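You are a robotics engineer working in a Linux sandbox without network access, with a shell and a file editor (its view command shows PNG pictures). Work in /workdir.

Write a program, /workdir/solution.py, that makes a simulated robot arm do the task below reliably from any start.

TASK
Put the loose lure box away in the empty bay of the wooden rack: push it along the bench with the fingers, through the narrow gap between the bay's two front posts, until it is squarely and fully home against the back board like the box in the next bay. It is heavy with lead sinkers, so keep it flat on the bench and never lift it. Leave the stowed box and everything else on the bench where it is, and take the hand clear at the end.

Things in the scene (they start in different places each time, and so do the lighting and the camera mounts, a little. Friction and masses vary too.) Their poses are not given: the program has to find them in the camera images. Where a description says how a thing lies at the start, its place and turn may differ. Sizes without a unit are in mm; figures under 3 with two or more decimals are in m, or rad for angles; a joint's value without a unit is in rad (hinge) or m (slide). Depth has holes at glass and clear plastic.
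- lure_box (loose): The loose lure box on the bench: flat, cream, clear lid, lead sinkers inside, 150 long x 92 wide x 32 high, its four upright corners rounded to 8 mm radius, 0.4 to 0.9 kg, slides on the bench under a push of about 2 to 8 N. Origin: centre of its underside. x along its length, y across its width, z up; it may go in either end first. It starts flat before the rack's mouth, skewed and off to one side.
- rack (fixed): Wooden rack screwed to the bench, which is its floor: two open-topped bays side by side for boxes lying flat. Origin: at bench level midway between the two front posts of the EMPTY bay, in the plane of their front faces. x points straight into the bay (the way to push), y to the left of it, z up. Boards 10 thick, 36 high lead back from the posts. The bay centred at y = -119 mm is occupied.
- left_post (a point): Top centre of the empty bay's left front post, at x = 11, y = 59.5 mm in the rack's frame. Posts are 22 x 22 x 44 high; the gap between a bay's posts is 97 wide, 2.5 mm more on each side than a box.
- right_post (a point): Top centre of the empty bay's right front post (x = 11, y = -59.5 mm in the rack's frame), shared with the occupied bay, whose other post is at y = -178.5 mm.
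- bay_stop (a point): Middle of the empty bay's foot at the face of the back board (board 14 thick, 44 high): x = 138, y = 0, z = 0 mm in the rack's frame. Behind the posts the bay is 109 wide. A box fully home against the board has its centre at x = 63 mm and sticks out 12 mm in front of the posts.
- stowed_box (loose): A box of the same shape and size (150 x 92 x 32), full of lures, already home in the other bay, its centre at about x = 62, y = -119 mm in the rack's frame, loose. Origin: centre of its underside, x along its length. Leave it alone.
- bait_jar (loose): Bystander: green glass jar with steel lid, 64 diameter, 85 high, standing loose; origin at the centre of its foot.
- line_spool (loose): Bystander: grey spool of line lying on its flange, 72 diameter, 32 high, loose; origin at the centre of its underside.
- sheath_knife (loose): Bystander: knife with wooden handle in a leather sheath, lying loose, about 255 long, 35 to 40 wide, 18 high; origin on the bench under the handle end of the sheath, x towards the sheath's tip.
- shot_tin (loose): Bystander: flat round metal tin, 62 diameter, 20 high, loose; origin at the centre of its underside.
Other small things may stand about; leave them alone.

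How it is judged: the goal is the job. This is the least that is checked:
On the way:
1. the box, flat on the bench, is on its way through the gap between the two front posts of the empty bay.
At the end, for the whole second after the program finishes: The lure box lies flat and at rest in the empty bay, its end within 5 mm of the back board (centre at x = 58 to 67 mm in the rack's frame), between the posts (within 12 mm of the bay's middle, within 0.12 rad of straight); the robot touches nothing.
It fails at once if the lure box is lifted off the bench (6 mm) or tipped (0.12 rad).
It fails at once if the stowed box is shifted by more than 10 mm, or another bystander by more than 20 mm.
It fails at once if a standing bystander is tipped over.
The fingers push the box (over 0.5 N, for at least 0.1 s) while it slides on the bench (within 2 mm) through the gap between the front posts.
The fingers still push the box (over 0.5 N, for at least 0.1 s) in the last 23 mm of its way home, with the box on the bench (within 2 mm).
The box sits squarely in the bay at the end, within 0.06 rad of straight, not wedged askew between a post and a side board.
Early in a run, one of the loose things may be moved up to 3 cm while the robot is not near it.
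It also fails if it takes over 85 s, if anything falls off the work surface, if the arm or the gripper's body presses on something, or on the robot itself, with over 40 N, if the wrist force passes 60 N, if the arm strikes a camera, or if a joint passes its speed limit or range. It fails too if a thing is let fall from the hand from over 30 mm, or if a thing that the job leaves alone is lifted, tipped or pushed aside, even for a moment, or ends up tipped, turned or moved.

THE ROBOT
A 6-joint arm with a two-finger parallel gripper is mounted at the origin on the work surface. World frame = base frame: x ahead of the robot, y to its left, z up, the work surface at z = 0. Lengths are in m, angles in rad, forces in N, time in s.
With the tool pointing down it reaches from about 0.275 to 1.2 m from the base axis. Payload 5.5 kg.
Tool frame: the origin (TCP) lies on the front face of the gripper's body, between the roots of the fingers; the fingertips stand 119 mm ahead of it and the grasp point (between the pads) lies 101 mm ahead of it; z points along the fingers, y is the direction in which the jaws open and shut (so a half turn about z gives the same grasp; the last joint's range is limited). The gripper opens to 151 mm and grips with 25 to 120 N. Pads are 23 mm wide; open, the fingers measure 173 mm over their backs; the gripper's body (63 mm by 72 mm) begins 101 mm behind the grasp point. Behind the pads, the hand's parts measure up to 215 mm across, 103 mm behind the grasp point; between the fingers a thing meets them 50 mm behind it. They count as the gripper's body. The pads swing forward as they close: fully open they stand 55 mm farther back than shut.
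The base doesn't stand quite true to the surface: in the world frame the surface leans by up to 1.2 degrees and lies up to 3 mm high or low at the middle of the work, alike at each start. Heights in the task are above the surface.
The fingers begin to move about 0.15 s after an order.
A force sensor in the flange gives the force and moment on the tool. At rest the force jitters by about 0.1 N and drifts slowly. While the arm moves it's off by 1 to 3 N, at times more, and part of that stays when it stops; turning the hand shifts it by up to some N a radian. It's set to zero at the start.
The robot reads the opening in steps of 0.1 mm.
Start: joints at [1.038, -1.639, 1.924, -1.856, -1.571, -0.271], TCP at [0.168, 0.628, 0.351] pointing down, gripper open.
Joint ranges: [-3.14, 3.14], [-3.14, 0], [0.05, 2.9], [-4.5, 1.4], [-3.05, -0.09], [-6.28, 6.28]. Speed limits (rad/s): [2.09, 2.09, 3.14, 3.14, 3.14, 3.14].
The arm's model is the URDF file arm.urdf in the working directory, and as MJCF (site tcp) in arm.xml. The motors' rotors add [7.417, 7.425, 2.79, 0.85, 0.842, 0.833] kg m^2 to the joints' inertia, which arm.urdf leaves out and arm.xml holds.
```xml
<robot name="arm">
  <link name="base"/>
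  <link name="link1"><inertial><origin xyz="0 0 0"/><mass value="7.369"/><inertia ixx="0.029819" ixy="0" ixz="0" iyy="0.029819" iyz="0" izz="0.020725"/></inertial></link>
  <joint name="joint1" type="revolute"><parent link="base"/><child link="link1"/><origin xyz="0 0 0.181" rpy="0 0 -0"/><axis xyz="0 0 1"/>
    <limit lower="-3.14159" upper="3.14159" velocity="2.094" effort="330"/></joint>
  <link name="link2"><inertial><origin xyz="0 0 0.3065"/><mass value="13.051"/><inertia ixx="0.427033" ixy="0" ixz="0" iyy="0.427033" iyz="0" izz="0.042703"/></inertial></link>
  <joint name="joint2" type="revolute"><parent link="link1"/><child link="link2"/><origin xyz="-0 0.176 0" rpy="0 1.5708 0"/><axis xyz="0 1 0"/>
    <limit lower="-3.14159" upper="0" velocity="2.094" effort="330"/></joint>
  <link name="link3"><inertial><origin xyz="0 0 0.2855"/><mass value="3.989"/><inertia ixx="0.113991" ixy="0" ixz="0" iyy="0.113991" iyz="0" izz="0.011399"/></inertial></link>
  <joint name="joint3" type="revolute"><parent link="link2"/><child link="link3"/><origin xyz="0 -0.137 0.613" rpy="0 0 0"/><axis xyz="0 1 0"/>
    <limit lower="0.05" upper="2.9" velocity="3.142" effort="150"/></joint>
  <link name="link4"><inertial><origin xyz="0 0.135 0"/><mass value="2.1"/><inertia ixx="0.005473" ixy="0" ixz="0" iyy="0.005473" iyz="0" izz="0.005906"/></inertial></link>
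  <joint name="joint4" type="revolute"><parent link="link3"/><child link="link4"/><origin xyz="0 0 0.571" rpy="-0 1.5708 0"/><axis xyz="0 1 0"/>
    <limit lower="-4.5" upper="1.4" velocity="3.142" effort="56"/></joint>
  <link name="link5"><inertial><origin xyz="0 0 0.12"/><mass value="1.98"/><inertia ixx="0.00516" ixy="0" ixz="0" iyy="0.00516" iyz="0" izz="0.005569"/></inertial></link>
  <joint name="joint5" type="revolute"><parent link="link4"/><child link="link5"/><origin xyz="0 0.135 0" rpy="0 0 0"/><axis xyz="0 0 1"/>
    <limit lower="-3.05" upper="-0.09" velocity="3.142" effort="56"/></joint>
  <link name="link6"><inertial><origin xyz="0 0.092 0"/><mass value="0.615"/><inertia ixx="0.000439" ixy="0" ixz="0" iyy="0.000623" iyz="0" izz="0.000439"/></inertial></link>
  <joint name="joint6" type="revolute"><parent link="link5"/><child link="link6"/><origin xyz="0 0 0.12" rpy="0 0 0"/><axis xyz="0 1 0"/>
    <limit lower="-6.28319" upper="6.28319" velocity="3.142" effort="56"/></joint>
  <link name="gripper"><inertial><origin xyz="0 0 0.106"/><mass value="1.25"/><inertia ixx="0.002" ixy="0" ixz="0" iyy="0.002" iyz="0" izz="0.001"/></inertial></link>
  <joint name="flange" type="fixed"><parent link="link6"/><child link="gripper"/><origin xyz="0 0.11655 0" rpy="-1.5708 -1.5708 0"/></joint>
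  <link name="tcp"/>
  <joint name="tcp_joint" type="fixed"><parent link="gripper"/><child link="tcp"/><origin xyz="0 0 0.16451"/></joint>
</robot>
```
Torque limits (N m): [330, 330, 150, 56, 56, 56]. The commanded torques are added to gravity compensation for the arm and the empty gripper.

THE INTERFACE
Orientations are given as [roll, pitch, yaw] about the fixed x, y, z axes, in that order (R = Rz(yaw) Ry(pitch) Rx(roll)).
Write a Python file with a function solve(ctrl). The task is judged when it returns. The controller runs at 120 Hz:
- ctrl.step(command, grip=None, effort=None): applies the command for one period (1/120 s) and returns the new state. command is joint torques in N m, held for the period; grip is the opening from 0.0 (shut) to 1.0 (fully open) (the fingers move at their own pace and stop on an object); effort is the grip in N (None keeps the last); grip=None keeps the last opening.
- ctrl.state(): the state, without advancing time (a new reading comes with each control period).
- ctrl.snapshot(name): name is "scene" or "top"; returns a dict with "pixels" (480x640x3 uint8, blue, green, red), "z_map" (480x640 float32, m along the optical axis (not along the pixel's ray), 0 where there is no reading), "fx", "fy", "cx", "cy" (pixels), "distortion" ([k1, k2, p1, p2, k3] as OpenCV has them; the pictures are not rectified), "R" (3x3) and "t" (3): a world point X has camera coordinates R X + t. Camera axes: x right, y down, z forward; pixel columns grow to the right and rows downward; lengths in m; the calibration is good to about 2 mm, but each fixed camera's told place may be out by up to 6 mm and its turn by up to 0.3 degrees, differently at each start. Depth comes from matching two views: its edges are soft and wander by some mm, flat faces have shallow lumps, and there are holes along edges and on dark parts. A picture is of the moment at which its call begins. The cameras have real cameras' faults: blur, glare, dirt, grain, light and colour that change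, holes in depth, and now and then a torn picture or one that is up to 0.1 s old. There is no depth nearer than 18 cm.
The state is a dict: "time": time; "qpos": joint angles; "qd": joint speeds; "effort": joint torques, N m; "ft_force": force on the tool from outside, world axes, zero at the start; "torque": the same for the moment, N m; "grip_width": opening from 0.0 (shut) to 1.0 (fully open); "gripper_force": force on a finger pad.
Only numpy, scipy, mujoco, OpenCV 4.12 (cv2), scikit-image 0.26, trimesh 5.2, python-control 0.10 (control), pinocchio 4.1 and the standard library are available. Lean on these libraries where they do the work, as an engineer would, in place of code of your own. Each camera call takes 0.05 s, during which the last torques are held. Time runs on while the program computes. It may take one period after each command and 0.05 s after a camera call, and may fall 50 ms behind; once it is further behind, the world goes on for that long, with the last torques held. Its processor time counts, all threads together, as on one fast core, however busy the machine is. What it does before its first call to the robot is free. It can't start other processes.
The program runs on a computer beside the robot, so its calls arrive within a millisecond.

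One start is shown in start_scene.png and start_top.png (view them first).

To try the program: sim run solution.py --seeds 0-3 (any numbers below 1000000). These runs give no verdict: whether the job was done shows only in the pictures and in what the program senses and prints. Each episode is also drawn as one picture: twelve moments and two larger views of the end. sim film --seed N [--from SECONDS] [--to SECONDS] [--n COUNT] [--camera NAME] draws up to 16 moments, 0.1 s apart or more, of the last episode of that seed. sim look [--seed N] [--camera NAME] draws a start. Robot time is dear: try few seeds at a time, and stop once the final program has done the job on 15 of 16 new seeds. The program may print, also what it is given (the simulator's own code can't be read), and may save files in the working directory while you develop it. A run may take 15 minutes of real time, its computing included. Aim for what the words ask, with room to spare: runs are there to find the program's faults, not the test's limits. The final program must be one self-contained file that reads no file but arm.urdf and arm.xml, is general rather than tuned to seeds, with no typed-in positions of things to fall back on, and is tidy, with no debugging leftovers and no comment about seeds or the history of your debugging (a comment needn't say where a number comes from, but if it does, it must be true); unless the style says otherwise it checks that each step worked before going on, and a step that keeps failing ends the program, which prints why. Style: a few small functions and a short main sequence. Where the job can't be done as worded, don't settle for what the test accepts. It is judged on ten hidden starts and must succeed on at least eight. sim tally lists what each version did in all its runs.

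View /workdir/start_scene.png

View /workdir/start_top.png

```bash
cd /workdir; ls -la; cat arm.xml; sim --help; nproc
```

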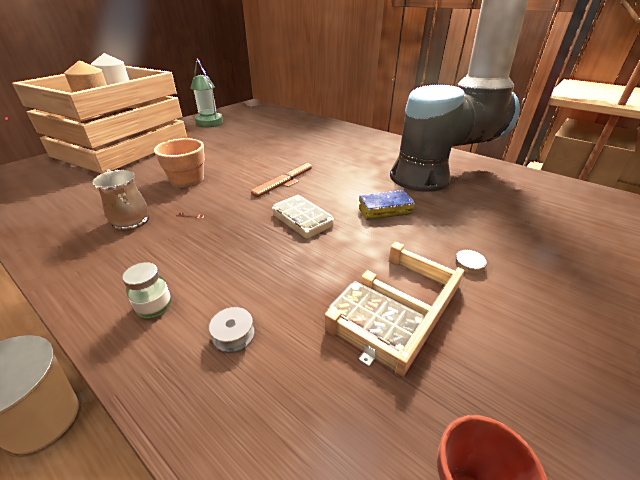

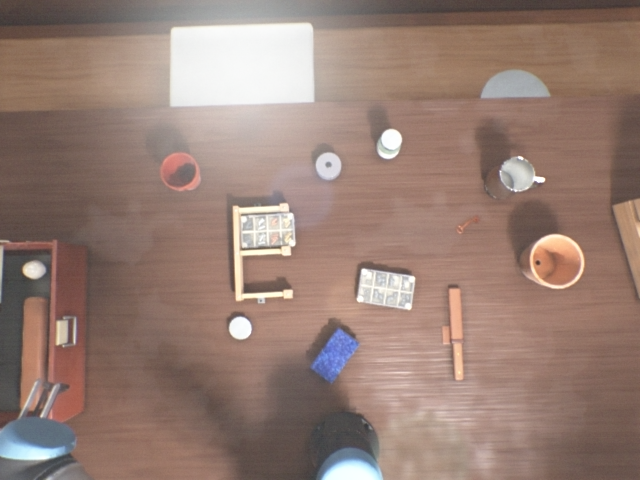

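```text
total 808
drwxr-xr-x  3 agent agent   4096 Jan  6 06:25 .
drwxr-xr-x 23 root  root    4096 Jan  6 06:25 ..
-rw-r--r--  1 agent agent   2863 Jan  1  1970 arm.urdf
-rw-r--r--  1 agent agent   1917 Jan  1  1970 arm.xml
drwxr-xr-x  2 agent agent   4096 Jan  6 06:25 pics
-rw-r--r--  1 agent agent 431226 Jan  1  1970 start_scene.png
-rw-r--r--  1 agent agent 369341 Jan  1  1970 start_top.png
<mujoco model="arm">
  <compiler angle="radian" eulerseq="XYZ"/>
  <worldbody>
    <body name="link1" pos="0 0 0.181" euler="0 0 -0">
      <joint name="joint1" axis="0 0 1" range="-3.14159 3.14159" armature="7.42"/>
      <inertial pos="0 0 0" mass="7.369" fullinertia="0.029819 0.029819 0.020725 0 0 0"/>
      <body name="link2" pos="-0 0.176 0" euler="0 1.5708 0">
        <joint name="joint2" axis="0 1 0" range="-3.14159 0" armature="7.43"/>
        <inertial pos="0 0 0.3065" mass="13.051" fullinertia="0.427033 0.427033 0.042703 0 0 0"/>
        <body name="link3" pos="0 -0.137 0.613" euler="0 0 0">
          <joint name="joint3" axis="0 1 0" range="0.05 2.9" armature="2.79"/>
          <inertial pos="0 0 0.2855" mass="3.989" fullinertia="0.113991 0.113991 0.011399 0 0 0"/>
          <body name="link4" pos="0 0 0.571" euler="-0 1.5708 0">
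            <joint name="joint4" axis="0 1 0" range="-4.5 1.4" armature="0.85"/>
            <inertial pos="0 0.135 0" mass="2.1" fullinertia="0.005473 0.005473 0.005906 0 0 0"/>
            <body name="link5" pos="0 0.135 0" euler="0 0 0">
              <joint name="joint5" axis="0 0 1" range="-3.05 -0.09" armature="0.842"/>
              <inertial pos="0 0 0.12" mass="1.98" fullinertia="0.00516 0.00516 0.005569 0 0 0"/>
              <body name="link6" pos="0 0 0.12" euler="0 0 0">
                <joint name="joint6" axis="0 1 0" range="-6.28319 6.28319" armature="0.833"/>
                <inertial pos="0 0.092 0" mass="0.615" fullinertia="0.000439 0.000623 0.000439 0 0 0"/>
                <body name="gripper" pos="0 0.11655 0" euler="-1.5708 -1.5708 0">
                  <inertial pos="0 0 0.106" mass="1.25" diaginertia="0.002 0.002 0.001"/>
                  <site name="tcp" pos="0 0 0.16451"/>
                </body>
              </body>
            </body>
          </body>
        </body>
      </body>
    </body>
  </worldbody>
</mujoco>usage: sim [-h] {run,look,film,tally} ...

positional arguments:
  {run,look,film,tally}

options:
  -h, --help            show this help message and exit
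4
```

```bash
cd /workdir; sim run --help; sim look --help; sim film --help; mkdir -p data; cat > cap.py <<'E'
import pickle, numpy as np, time, os
def solve(ctrl):
    out={'state':ctrl.state(),'top':[],'scene':[]}
    for i in range(3):
        for n in ('top','scene'):
            out[n].append(ctrl.snapshot(n))
    print(ctrl.state())
    pickle.dump(out,open('data/cap_%d.pkl'%time.time_ns(),'wb'))
E
sim run cap.py --seeds 0-5; ls data pics
```

```text
usage: sim run [-h] [--seeds SEEDS] [--film] program

positional arguments:
  program

options:
  -h, --help     show this help message and exit
  --seeds SEEDS
  --film
usage: sim look [-h] [--seed SEED] [--camera CAMERA]

options:
  -h, --help       show this help message and exit
  --seed SEED
  --camera CAMERA
usage: sim film [-h] [--seed SEED] [--from START] [--to STOP] [--n N]
                [--camera CAMERA]

options:
  -h, --help       show this help message and exit
  --seed SEED
  --from START
  --to STOP
  --n N
  --camera CAMERA
seed 0: ran (1.6 s)
  peaks (forces smoothed over 0.04 s; joint_speed as a share of its limit): {'wrist_N': 0.5, 'joint_speed': 0.0}
  printed:
    {'time': 0.3, 'qpos': array([ 1.03800051, -1.63832808,  1.9251018 , -1.85599354, -1.57079586,
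           -0.27098428]), 'qd': array([-8.52475573e-04,  1.13138800e-03, -6.86041841e-04,  4.40617465e-05,
            1.01399847e-04,  1.44135833e-04]), 'effort': array([ 6.71433850e-01, -4.06028214e+01, -4.71457726e+01, -4.51920662e+00,
            4.05479872e-02,  3.33773674e-03]), 'ft_force': array([-0.13251474,  0.02380222, -0.04807992]), 'torque': array([ 0.00266916, -0.00269005,  0.01431504]), 'gripper_force': 0.0, 'grip_width': 1.0002453580901858}
seed 1: ran (1.6 s)
  peaks (forces smoothed over 0.04 s; joint_speed as a share of its limit): {'wrist_N': 0.5, 'joint_speed': 0.0}
  printed:
    {'time': 0.3, 'qpos': array([ 1.037983  , -1.63829877,  1.92511081, -1.85594437, -1.57080669,
           -0.27103897]), 'qd': array([-5.97688229e-04, -4.28080362e-05,  1.60900471e-04,  7.94604997e-04,
           -1.11259269e-03, -1.80519688e-03]), 'effort': array([ 6.75179058e-01, -4.06024291e+01, -4.71540763e+01, -4.51299207e+00,
            3.95348799e-02, -1.44048575e-03]), 'ft_force': array([-0.17299793, -0.11399359,  0.03633188]), 'torque': array([ 0.00697508, -0.01649188, -0.00426094]), 'gripper_force': 0.0, 'grip_width': 1.0002453580901858}
seed 2: ran (1.6 s)
  peaks (forces smoothed over 0.04 s; joint_speed as a share of its limit): {'wrist_N': 0.5, 'joint_speed': 0.0}
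  printed:
    {'time': 0.3, 'qpos': array([ 1.03799929, -1.63829076,  1.92514244, -1.85599013, -1.57078051,
           -0.27099313]), 'qd': array([-0.00016279, -0.0022941 ,  0.00052915,  0.00145648,  0.00137271,
           -0.00154412]), 'effort': array([ 6.68218794e-01, -4.06063881e+01, -4.71499507e+01, -4.51360232e+00,
            4.74630343e-02, -3.87267593e-03]), 'ft_force': array([ 0.11565438, -0.15002897,  0.04303383]), 'torque': array([ 0.00217797, -0.00281459, -0.0060315 ]), 'gripper_force': 0.0, 'grip_width': 1.0002453580901858}
seed 3: ran (1.6 s)
  peaks (forces smoothed over 0.04 s; joint_speed as a share of its limit): {'wrist_N': 0.5, 'joint_speed': 0.0}
  printed:
    {'time': 0.3, 'qpos': array([ 1.03797405, -1.63828283,  1.92516016, -1.85598539, -1.57081255,
           -0.27096716]), 'qd': array([-2.49053290e-03,  4.52136889e-04,  7.72337148e-04,  7.26565499e-05,
           -3.08217509e-04,  2.32233668e-04]), 'effort': array([ 6.66393139e-01, -4.06051747e+01, -4.71477224e+01, -4.51570380e+00,
            4.65005297e-02, -1.10230137e-03]), 'ft_force': array([-0.0360477,  0.0851653, -0.0444676]), 'torque': array([0.01157695, 0.00317717, 0.0093518 ]), 'gripper_force': 0.0, 'grip_width': 1.0002453580901858}
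seed 4: ran (1.6 s)
  peaks (forces smoothed over 0.04 s; joint_speed as a share of its limit): {'wrist_N': 0.5, 'joint_speed': 0.0}
  printed:
    {'time': 0.3, 'qpos': array([ 1.03798784, -1.63832754,  1.92515244, -1.85597993, -1.57079017,
           -0.27098853]), 'qd': array([-2.21529306e-03,  1.16774282e-03,  1.26067649e-03, -2.25167134e-03,
           -4.63866656e-05,  9.62445109e-04]), 'effort': array([ 6.63958703e-01, -4.06062965e+01, -4.71515414e+01, -4.51503500e+00,
            4.66823881e-02,  1.20882911e-03]), 'ft_force': array([ 0.14454173, -0.22857164,  0.03873275]), 'torque': array([-0.00127021,  0.00505235,  0.00535337]), 'gripper_force': 0.0, 'grip_width': 1.0002453580901858}
seed 5: ran (1.6 s)
  peaks (forces smoothed over 0.04 s; joint_speed as a share of its limit): {'wrist_N': 0.5, 'joint_speed': 0.0}
  printed:
    {'time': 0.3, 'qpos': array([ 1.03801572, -1.63827885,  1.9251144 , -1.85595768, -1.57076674,
           -0.27104234]), 'qd': array([-0.00076117, -0.00066158,  0.0010344 , -0.00153101, -0.00098075,
            0.00068641]), 'effort': array([ 6.66222793e-01, -4.06050528e+01, -4.71542675e+01, -4.51724573e+00,
            4.54775172e-02,  7.03169524e-03]), 'ft_force': array([ 0.09505836, -0.01605907,  0.00348512]), 'torque': array([ 0.00101208, -0.00085405, -0.00754258]), 'gripper_force': 0.0, 'grip_width': 1.0002453580901858}
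6 run
data:
cap_1799216795278510476.pkl
cap_1799216795377009612.pkl
cap_1799216796677298946.pkl
cap_1799216797226722449.pkl
cap_1799216816764647156.pkl
cap_1799216816771768782.pkl

pics:
```

```bash
cd /workdir; cat > v.py <<'E'
import pickle,glob,numpy as np,cv2
np.set_printoptions(precision=4,suppress=True)
fs=sorted(glob.glob('data/cap*'))
T=[];S=[]
for f in fs:
    d=pickle.load(open(f,'rb'))
    for n in('top','scene'):
        s=d[n][0]; print(n,s['fx'],s['fy'],s['cx'],s['cy'],np.array(s['distortion']),-np.array(s['R']).T@s['t'],np.array(s['R'])[2])
    T.append(d['top'][0]['pixels']);S.append(d['scene'][0]['pixels'])
cv2.imwrite('t.png',np.vstack([np.hstack(T[:3]),np.hstack(T[3:])]))
cv2.imwrite('s.png',np.vstack([np.hstack(S[:3]),np.hstack(S[3:])]))
E
python3 v.py
```

View /workdir/t.png

View /workdir/s.png

```text
top 432.27 431.83 321.58 240.52 [-0.0533  0.0613  0.0001  0.0002 -0.0203] [0.4455 0.0204 1.2273] [ 0.0734  0.0017 -0.9973]
scene 332.13333333333327 332.13333333333327 319.5 239.5 [0.0016 0.     0.     0.     0.    ] [0.9439 0.3883 0.4925] [-0.5665 -0.5475 -0.6159]
top 432.27 431.83 321.58 240.52 [-0.0533  0.0613  0.0001  0.0002 -0.0203] [0.4187 0.0536 1.1935] [ 0.1174 -0.0303 -0.9926]
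scene 332.13333333333327 332.13333333333327 319.5 239.5 [0.0016 0.     0.     0.     0.    ] [0.9383 0.3823 0.4988] [-0.5353 -0.522  -0.664 ]
top 432.27 431.83 321.58 240.52 [-0.0533  0.0613  0.0001  0.0002 -0.0203] [0.4191 0.033  1.2118] [ 0.1139 -0.005  -0.9935]
scene 332.13333333333327 332.13333333333327 319.5 239.5 [0.0016 0.     0.     0.     0.    ] [0.9541 0.3616 0.4987] [-0.5886 -0.4868 -0.6455]
top 432.27 431.83 321.58 240.52 [-0.0533  0.0613  0.0001  0.0002 -0.0203] [0.4165 0.025  1.1949] [ 0.1107  0.024  -0.9936]
scene 332.13333333333327 332.13333333333327 319.5 239.5 [0.0016 0.     0.     0.     0.    ] [0.9267 0.3878 0.4927] [-0.5603 -0.5241 -0.6414]
top 432.27 431.83 321.58 240.52 [-0.0533  0.0613  0.0001  0.0002 -0.0203] [0.4222 0.0336 1.2248] [ 0.104  -0.013  -0.9945]
scene 332.13333333333327 332.13333333333327 319.5 239.5 [0.0016 0.     0.     0.     0.    ] [0.9664 0.3812 0.4949] [-0.5831 -0.5329 -0.6132]
top 432.27 431.83 321.58 240.52 [-0.0533  0.0613  0.0001  0.0002 -0.0203] [0.4338 0.0258 1.217 ] [ 0.112  -0.0072 -0.9937]
scene 332.13333333333327 332.13333333333327 319.5 239.5 [0.0016 0.     0.     0.     0.    ] [0.969  0.3775 0.4889] [-0.6251 -0.513  -0.5883]
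```

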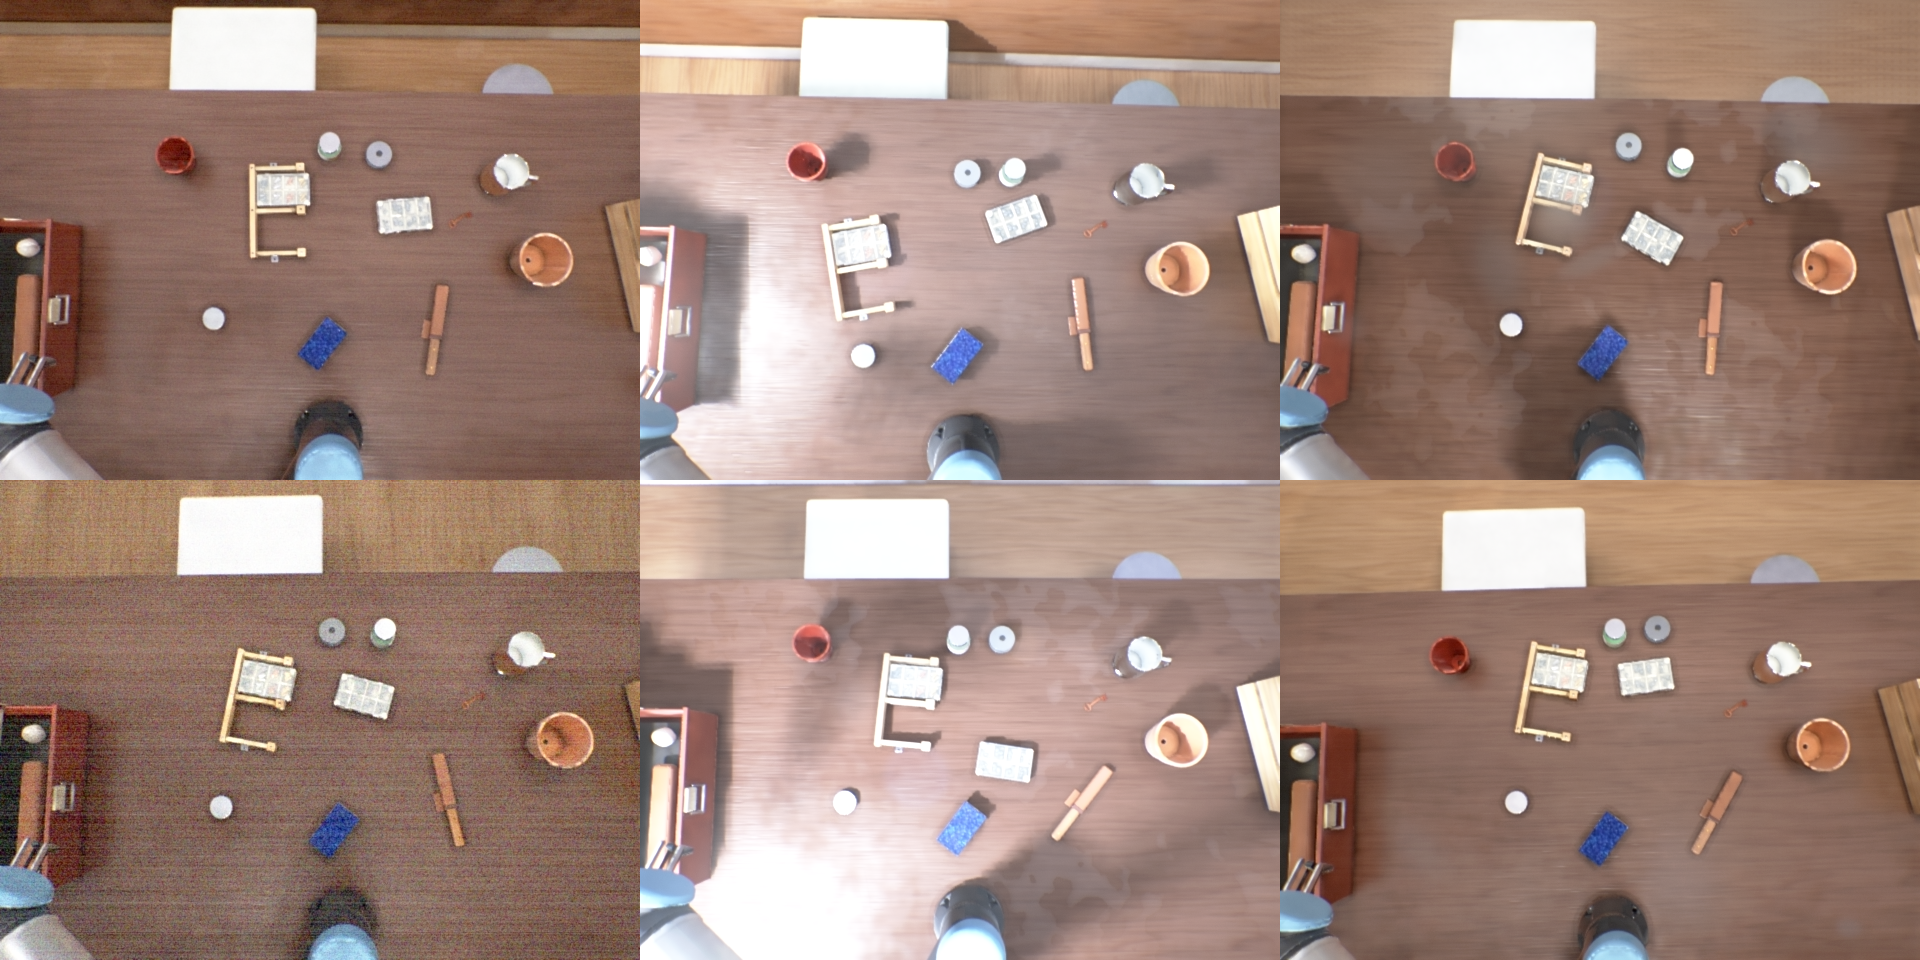

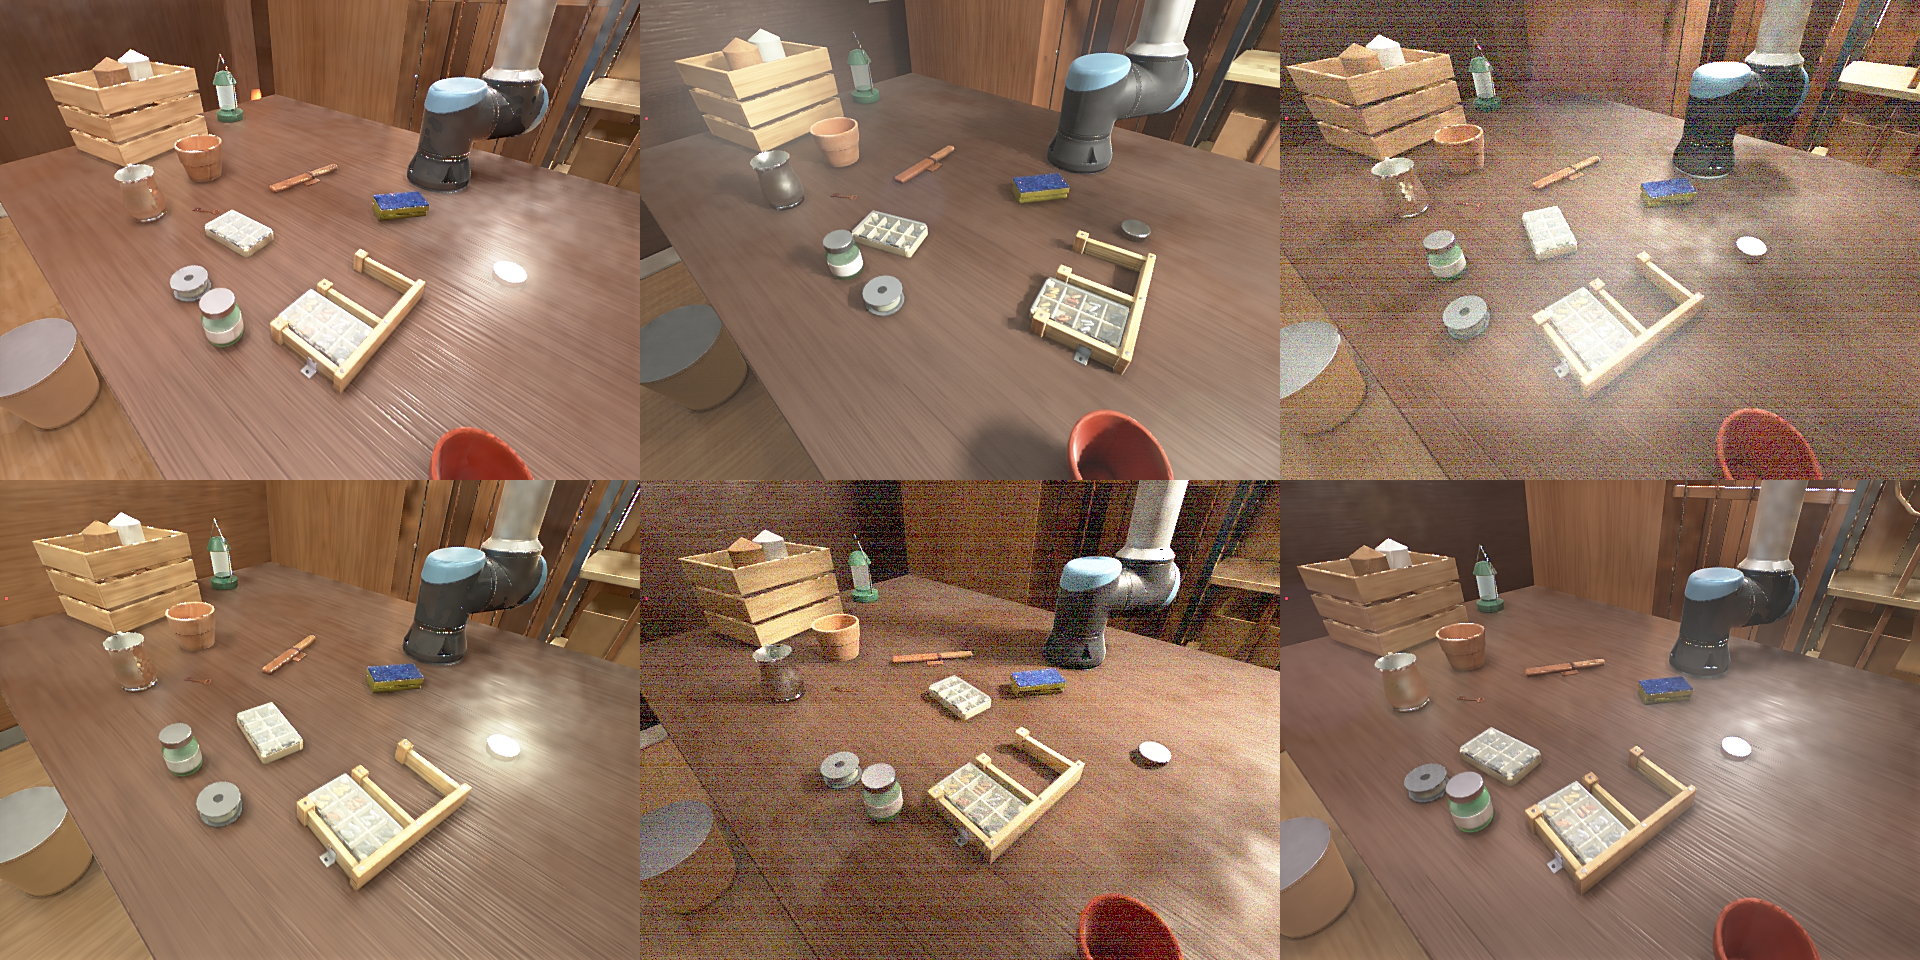

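```bash
cd /workdir; cat > v2.py <<'E'
import pickle,glob,numpy as np,cv2
np.set_printoptions(precision=4,suppress=True)
fs=sorted(glob.glob('data/cap*'))
def cloud(s,z):
    K=np.array([[s['fx'],0,s['cx']],[0,s['fy'],s['cy']],[0,0,1]])
    uv=np.mgrid[:480,:640][::-1].reshape(2,-1).T.astype(np.float32)
    n=cv2.undistortPoints(uv[:,None],K,np.array(s['distortion'])).reshape(480,640,2)
    P=np.dstack([n*z[...,None],z])
    return (P-s['t'])@np.array(s['R'])
for n,(r0,r1,c0,c1) in(('top',(120,360,170,490)),('scene',(180,420,180,500))):
  T=[]
  for f in fs[:6]:
    d=pickle.load(open(f,'rb'))
    s=d[n][0]; z=s['z_map'];P=cloud(s,z)
    m=(z>0)&(P[...,0]>.25)&(P[...,0]<.8)&(abs(P[...,1])<.4)&(abs(P[...,2])<.03)
    Q=P[m]
    for th in(.03,.01,.005,.004):
        A=np.c_[Q[:,:2],np.ones(len(Q))];c=np.linalg.lstsq(A,Q[:,2],rcond=None)[0];r=Q[:,2]-A@c;Q=Q[abs(r)<th]
    print(n,c,c@[.55,0,1],r.std(), np.std((d[n][1]['z_map']-z)[m&(d[n][1]['z_map']>0)]))
    h=P[...,2]-P[...,:2]@c[:2]-c[2]
    im=cv2.applyColorMap(np.clip((h+.01)/.06*255,0,255).astype(np.uint8),cv2.COLORMAP_JET);im[z==0]=0
    T.append(cv2.resize(np.vstack([im[r0:r1,c0:c1],s['pixels'][r0:r1,c0:c1]]),None,fx=2,fy=2,interpolation=cv2.INTER_NEAREST))
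  cv2.imwrite(n+'_d.png',np.vstack([np.hstack(T[:3]),np.hstack(T[3:])]))
E
python3 v2.py
```

View /workdir/top_d.png

View /workdir/scene_d.png

```text
top [ 0.0107 -0.009  -0.0038] 0.002074434595079163 0.002468736120173779 0.0042772396
top [ 0.0139 -0.001  -0.0061] 0.001519312677891258 0.0024344098637734935 0.0040360983
top [ 0.0125 -0.0066 -0.0069] -5.569319773743135e-05 0.002444265383749519 0.0041649328
top [ 0.0168 -0.0049 -0.0016] 0.0076643639123972675 0.0024206446227238595 0.0039753667
top [ 0.0127 -0.0075 -0.0105] -0.003517572500475915 0.0024814794699298715 0.004255821
top [ 0.0124 -0.0056 -0.0158] -0.008996750573234525 0.002471137178959017 0.004293748
scene [ 0.0138 -0.0089 -0.0102] -0.0026023593084627443 0.0015998138143591284 0.00267356
scene [ 0.0149 -0.005  -0.0125] -0.004349415200332565 0.0016094875553491306 0.002726877
scene [ 0.0123 -0.003  -0.0058] 0.0009221255750839338 0.0015889968742716326 0.0026608894
scene [ 0.0115 -0.003  -0.008 ] -0.0017052339947663652 0.0015989046559539 0.0025839729
scene [ 0.011  -0.0089 -0.0031] 0.0029152505749983 0.0015901120208628536 0.0027910569
scene [ 0.0117 -0.0075 -0.0028] 0.0036758302119072207 0.0016124941168962877 0.0027606774
```

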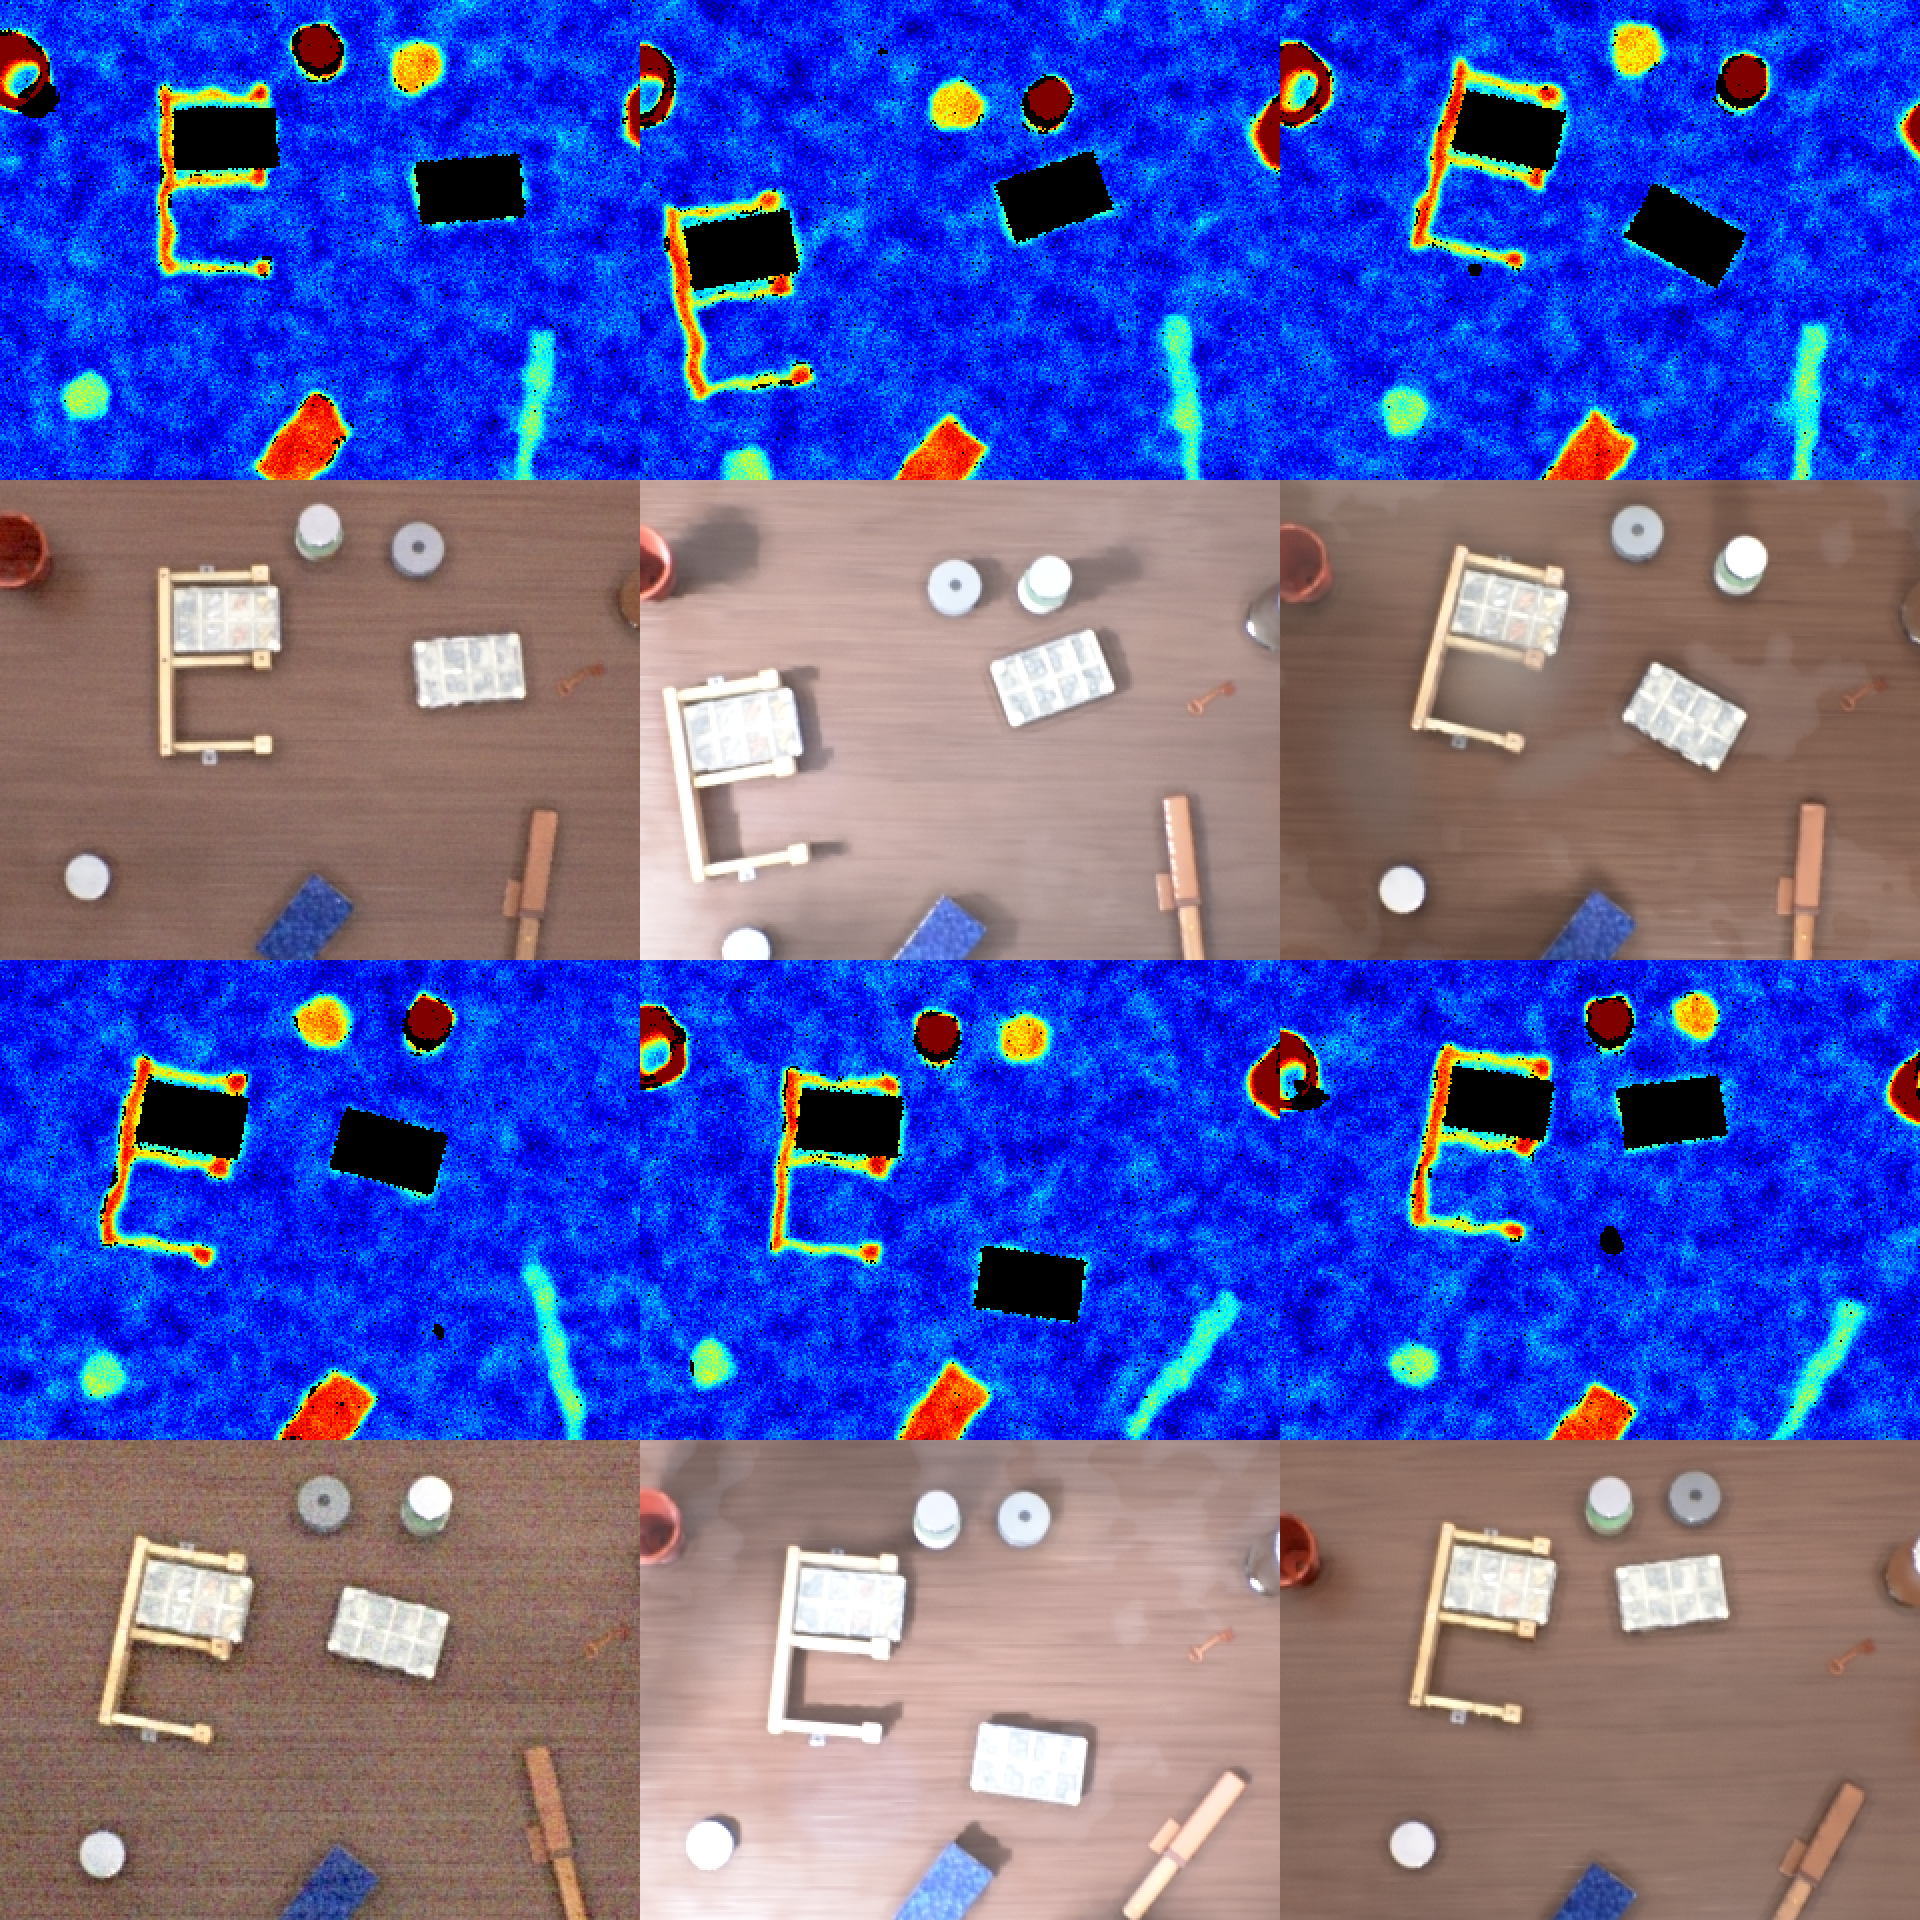

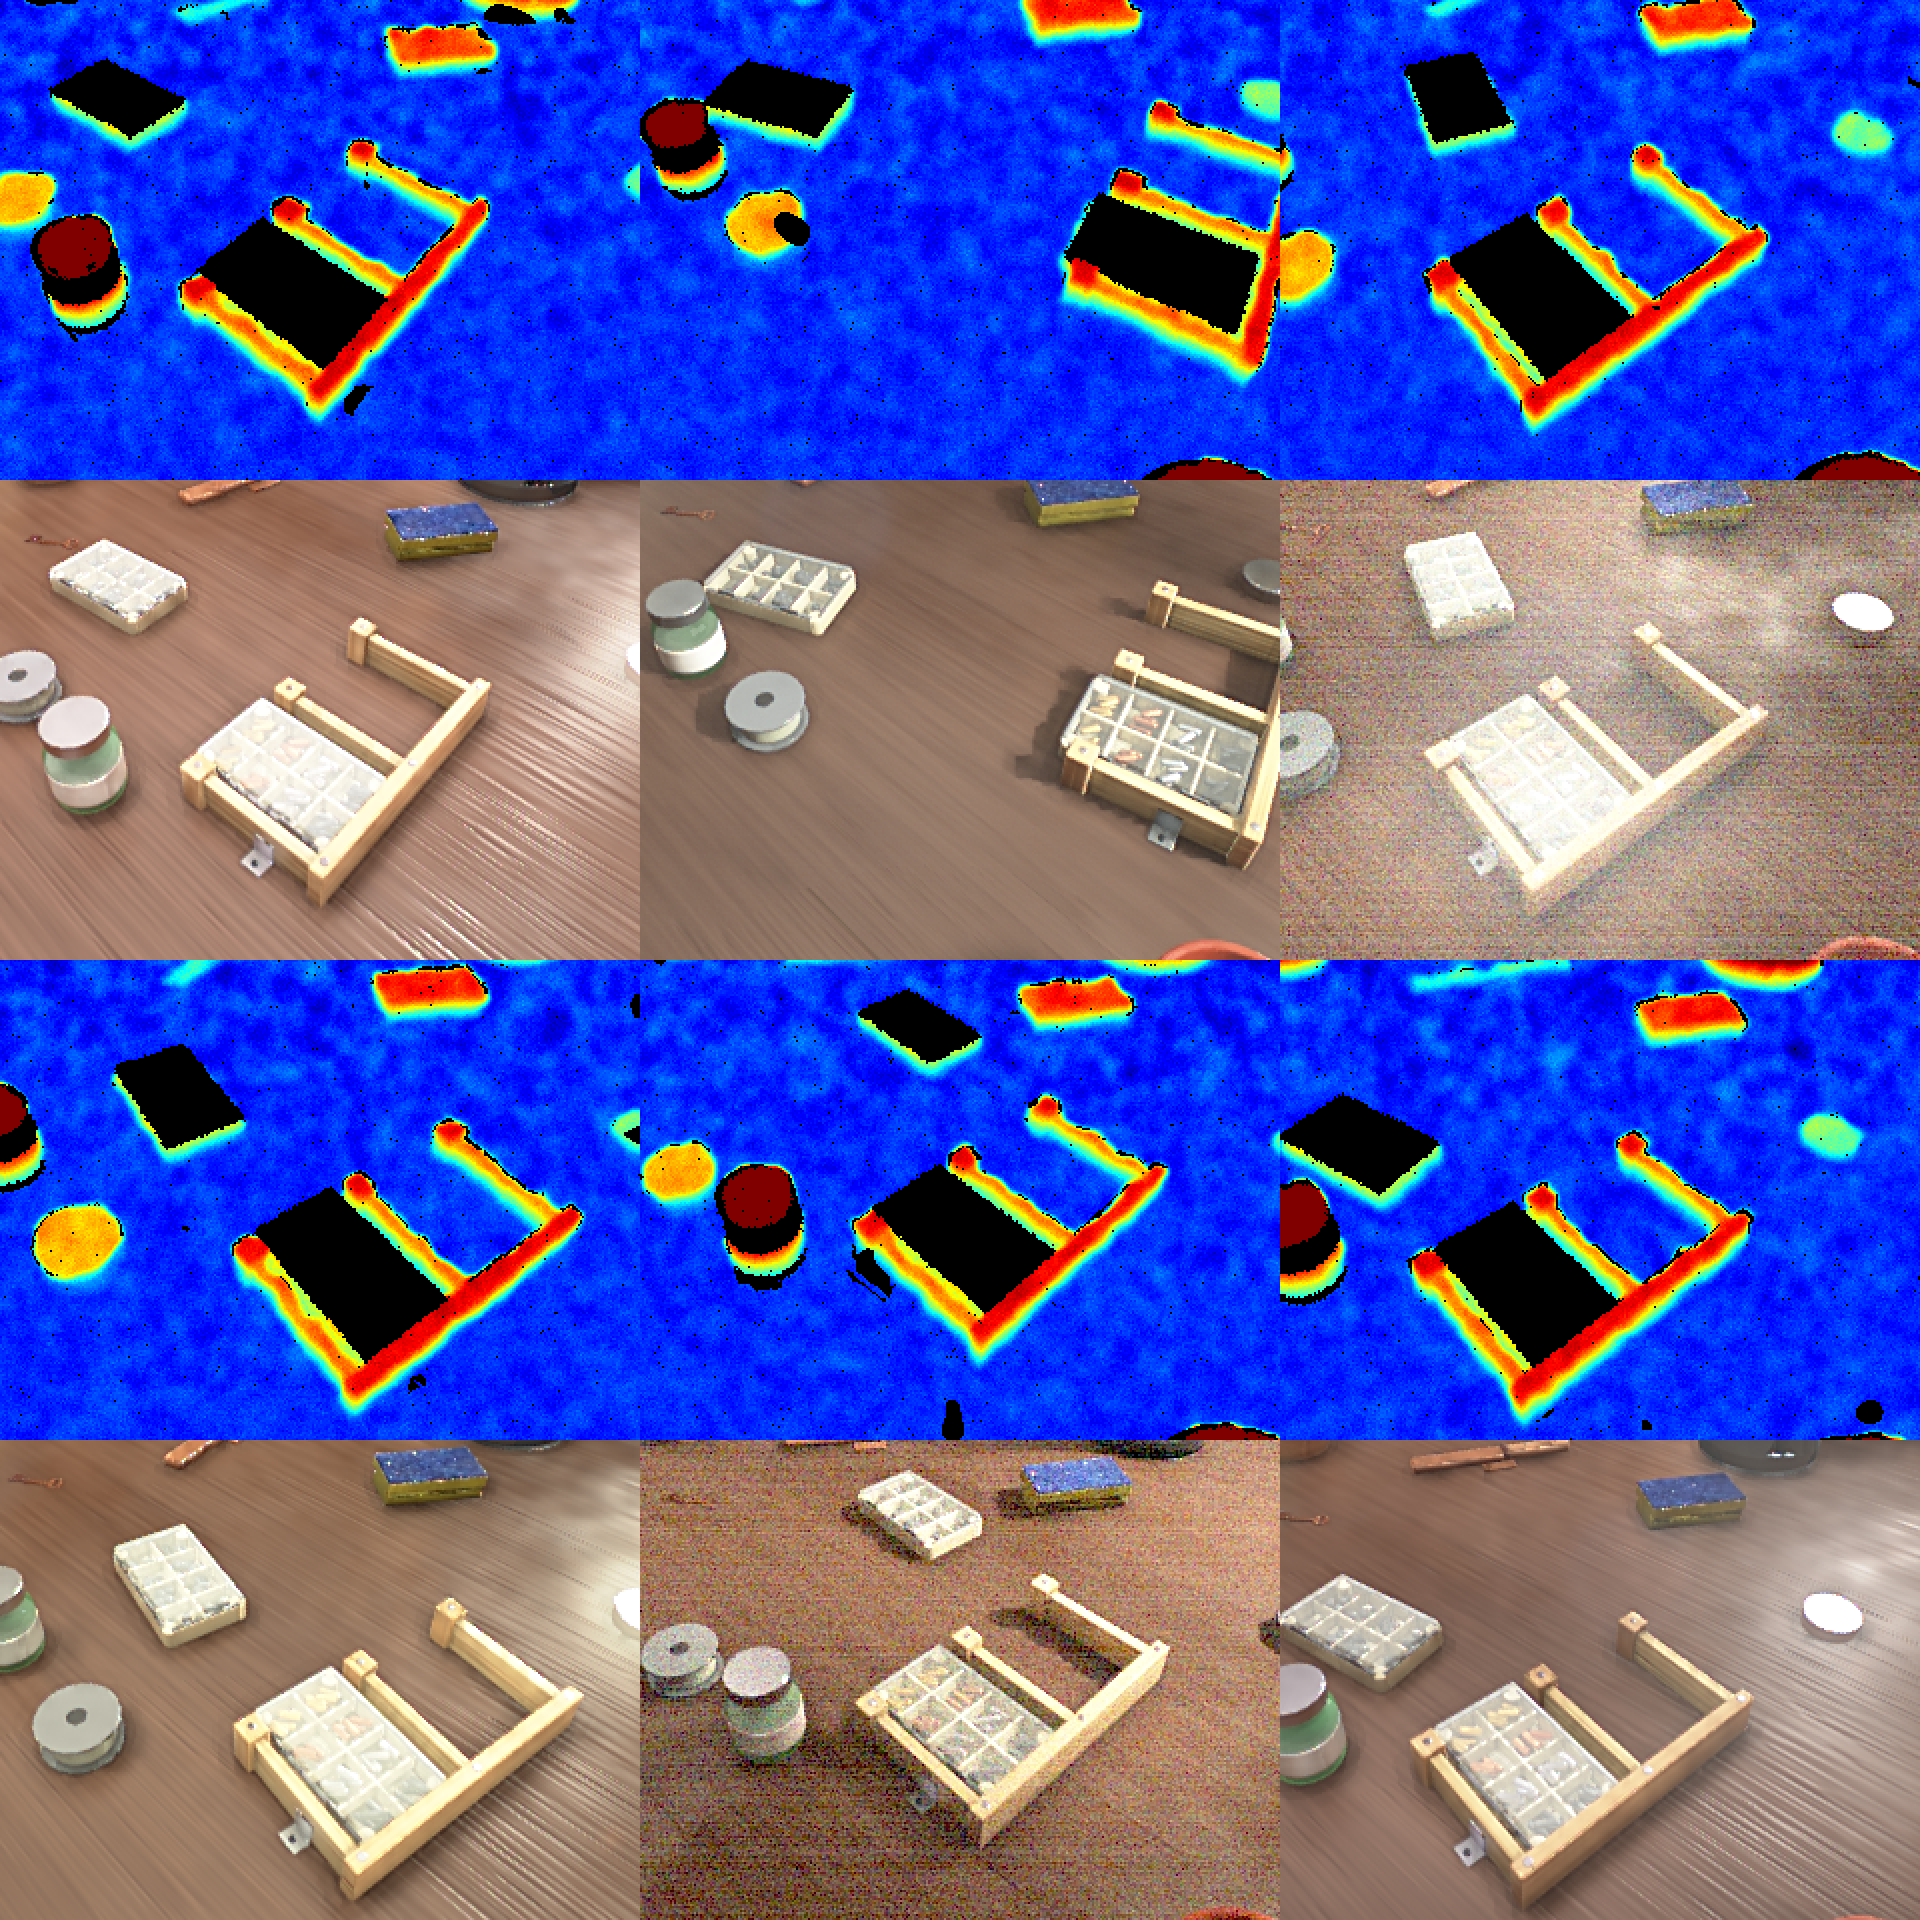

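```bash
cd /workdir; time sim look --seed 6 --camera top; sim look --seed 6 --camera xx; ls pics; sim tally
```

```text
picture: /workdir/pics/look_1.png
look_1.png
version 1, cap.py: 6 runs, on seeds 0-5; peak wrist force 0 N, highest fall 0 mm, largest shift of a thing to be left alone 0 mm
The program as it stands hasn't run.

real	0m7.330s
user	0m0.077s
sys	0m0.029s
refused: cameras: scene, top
```

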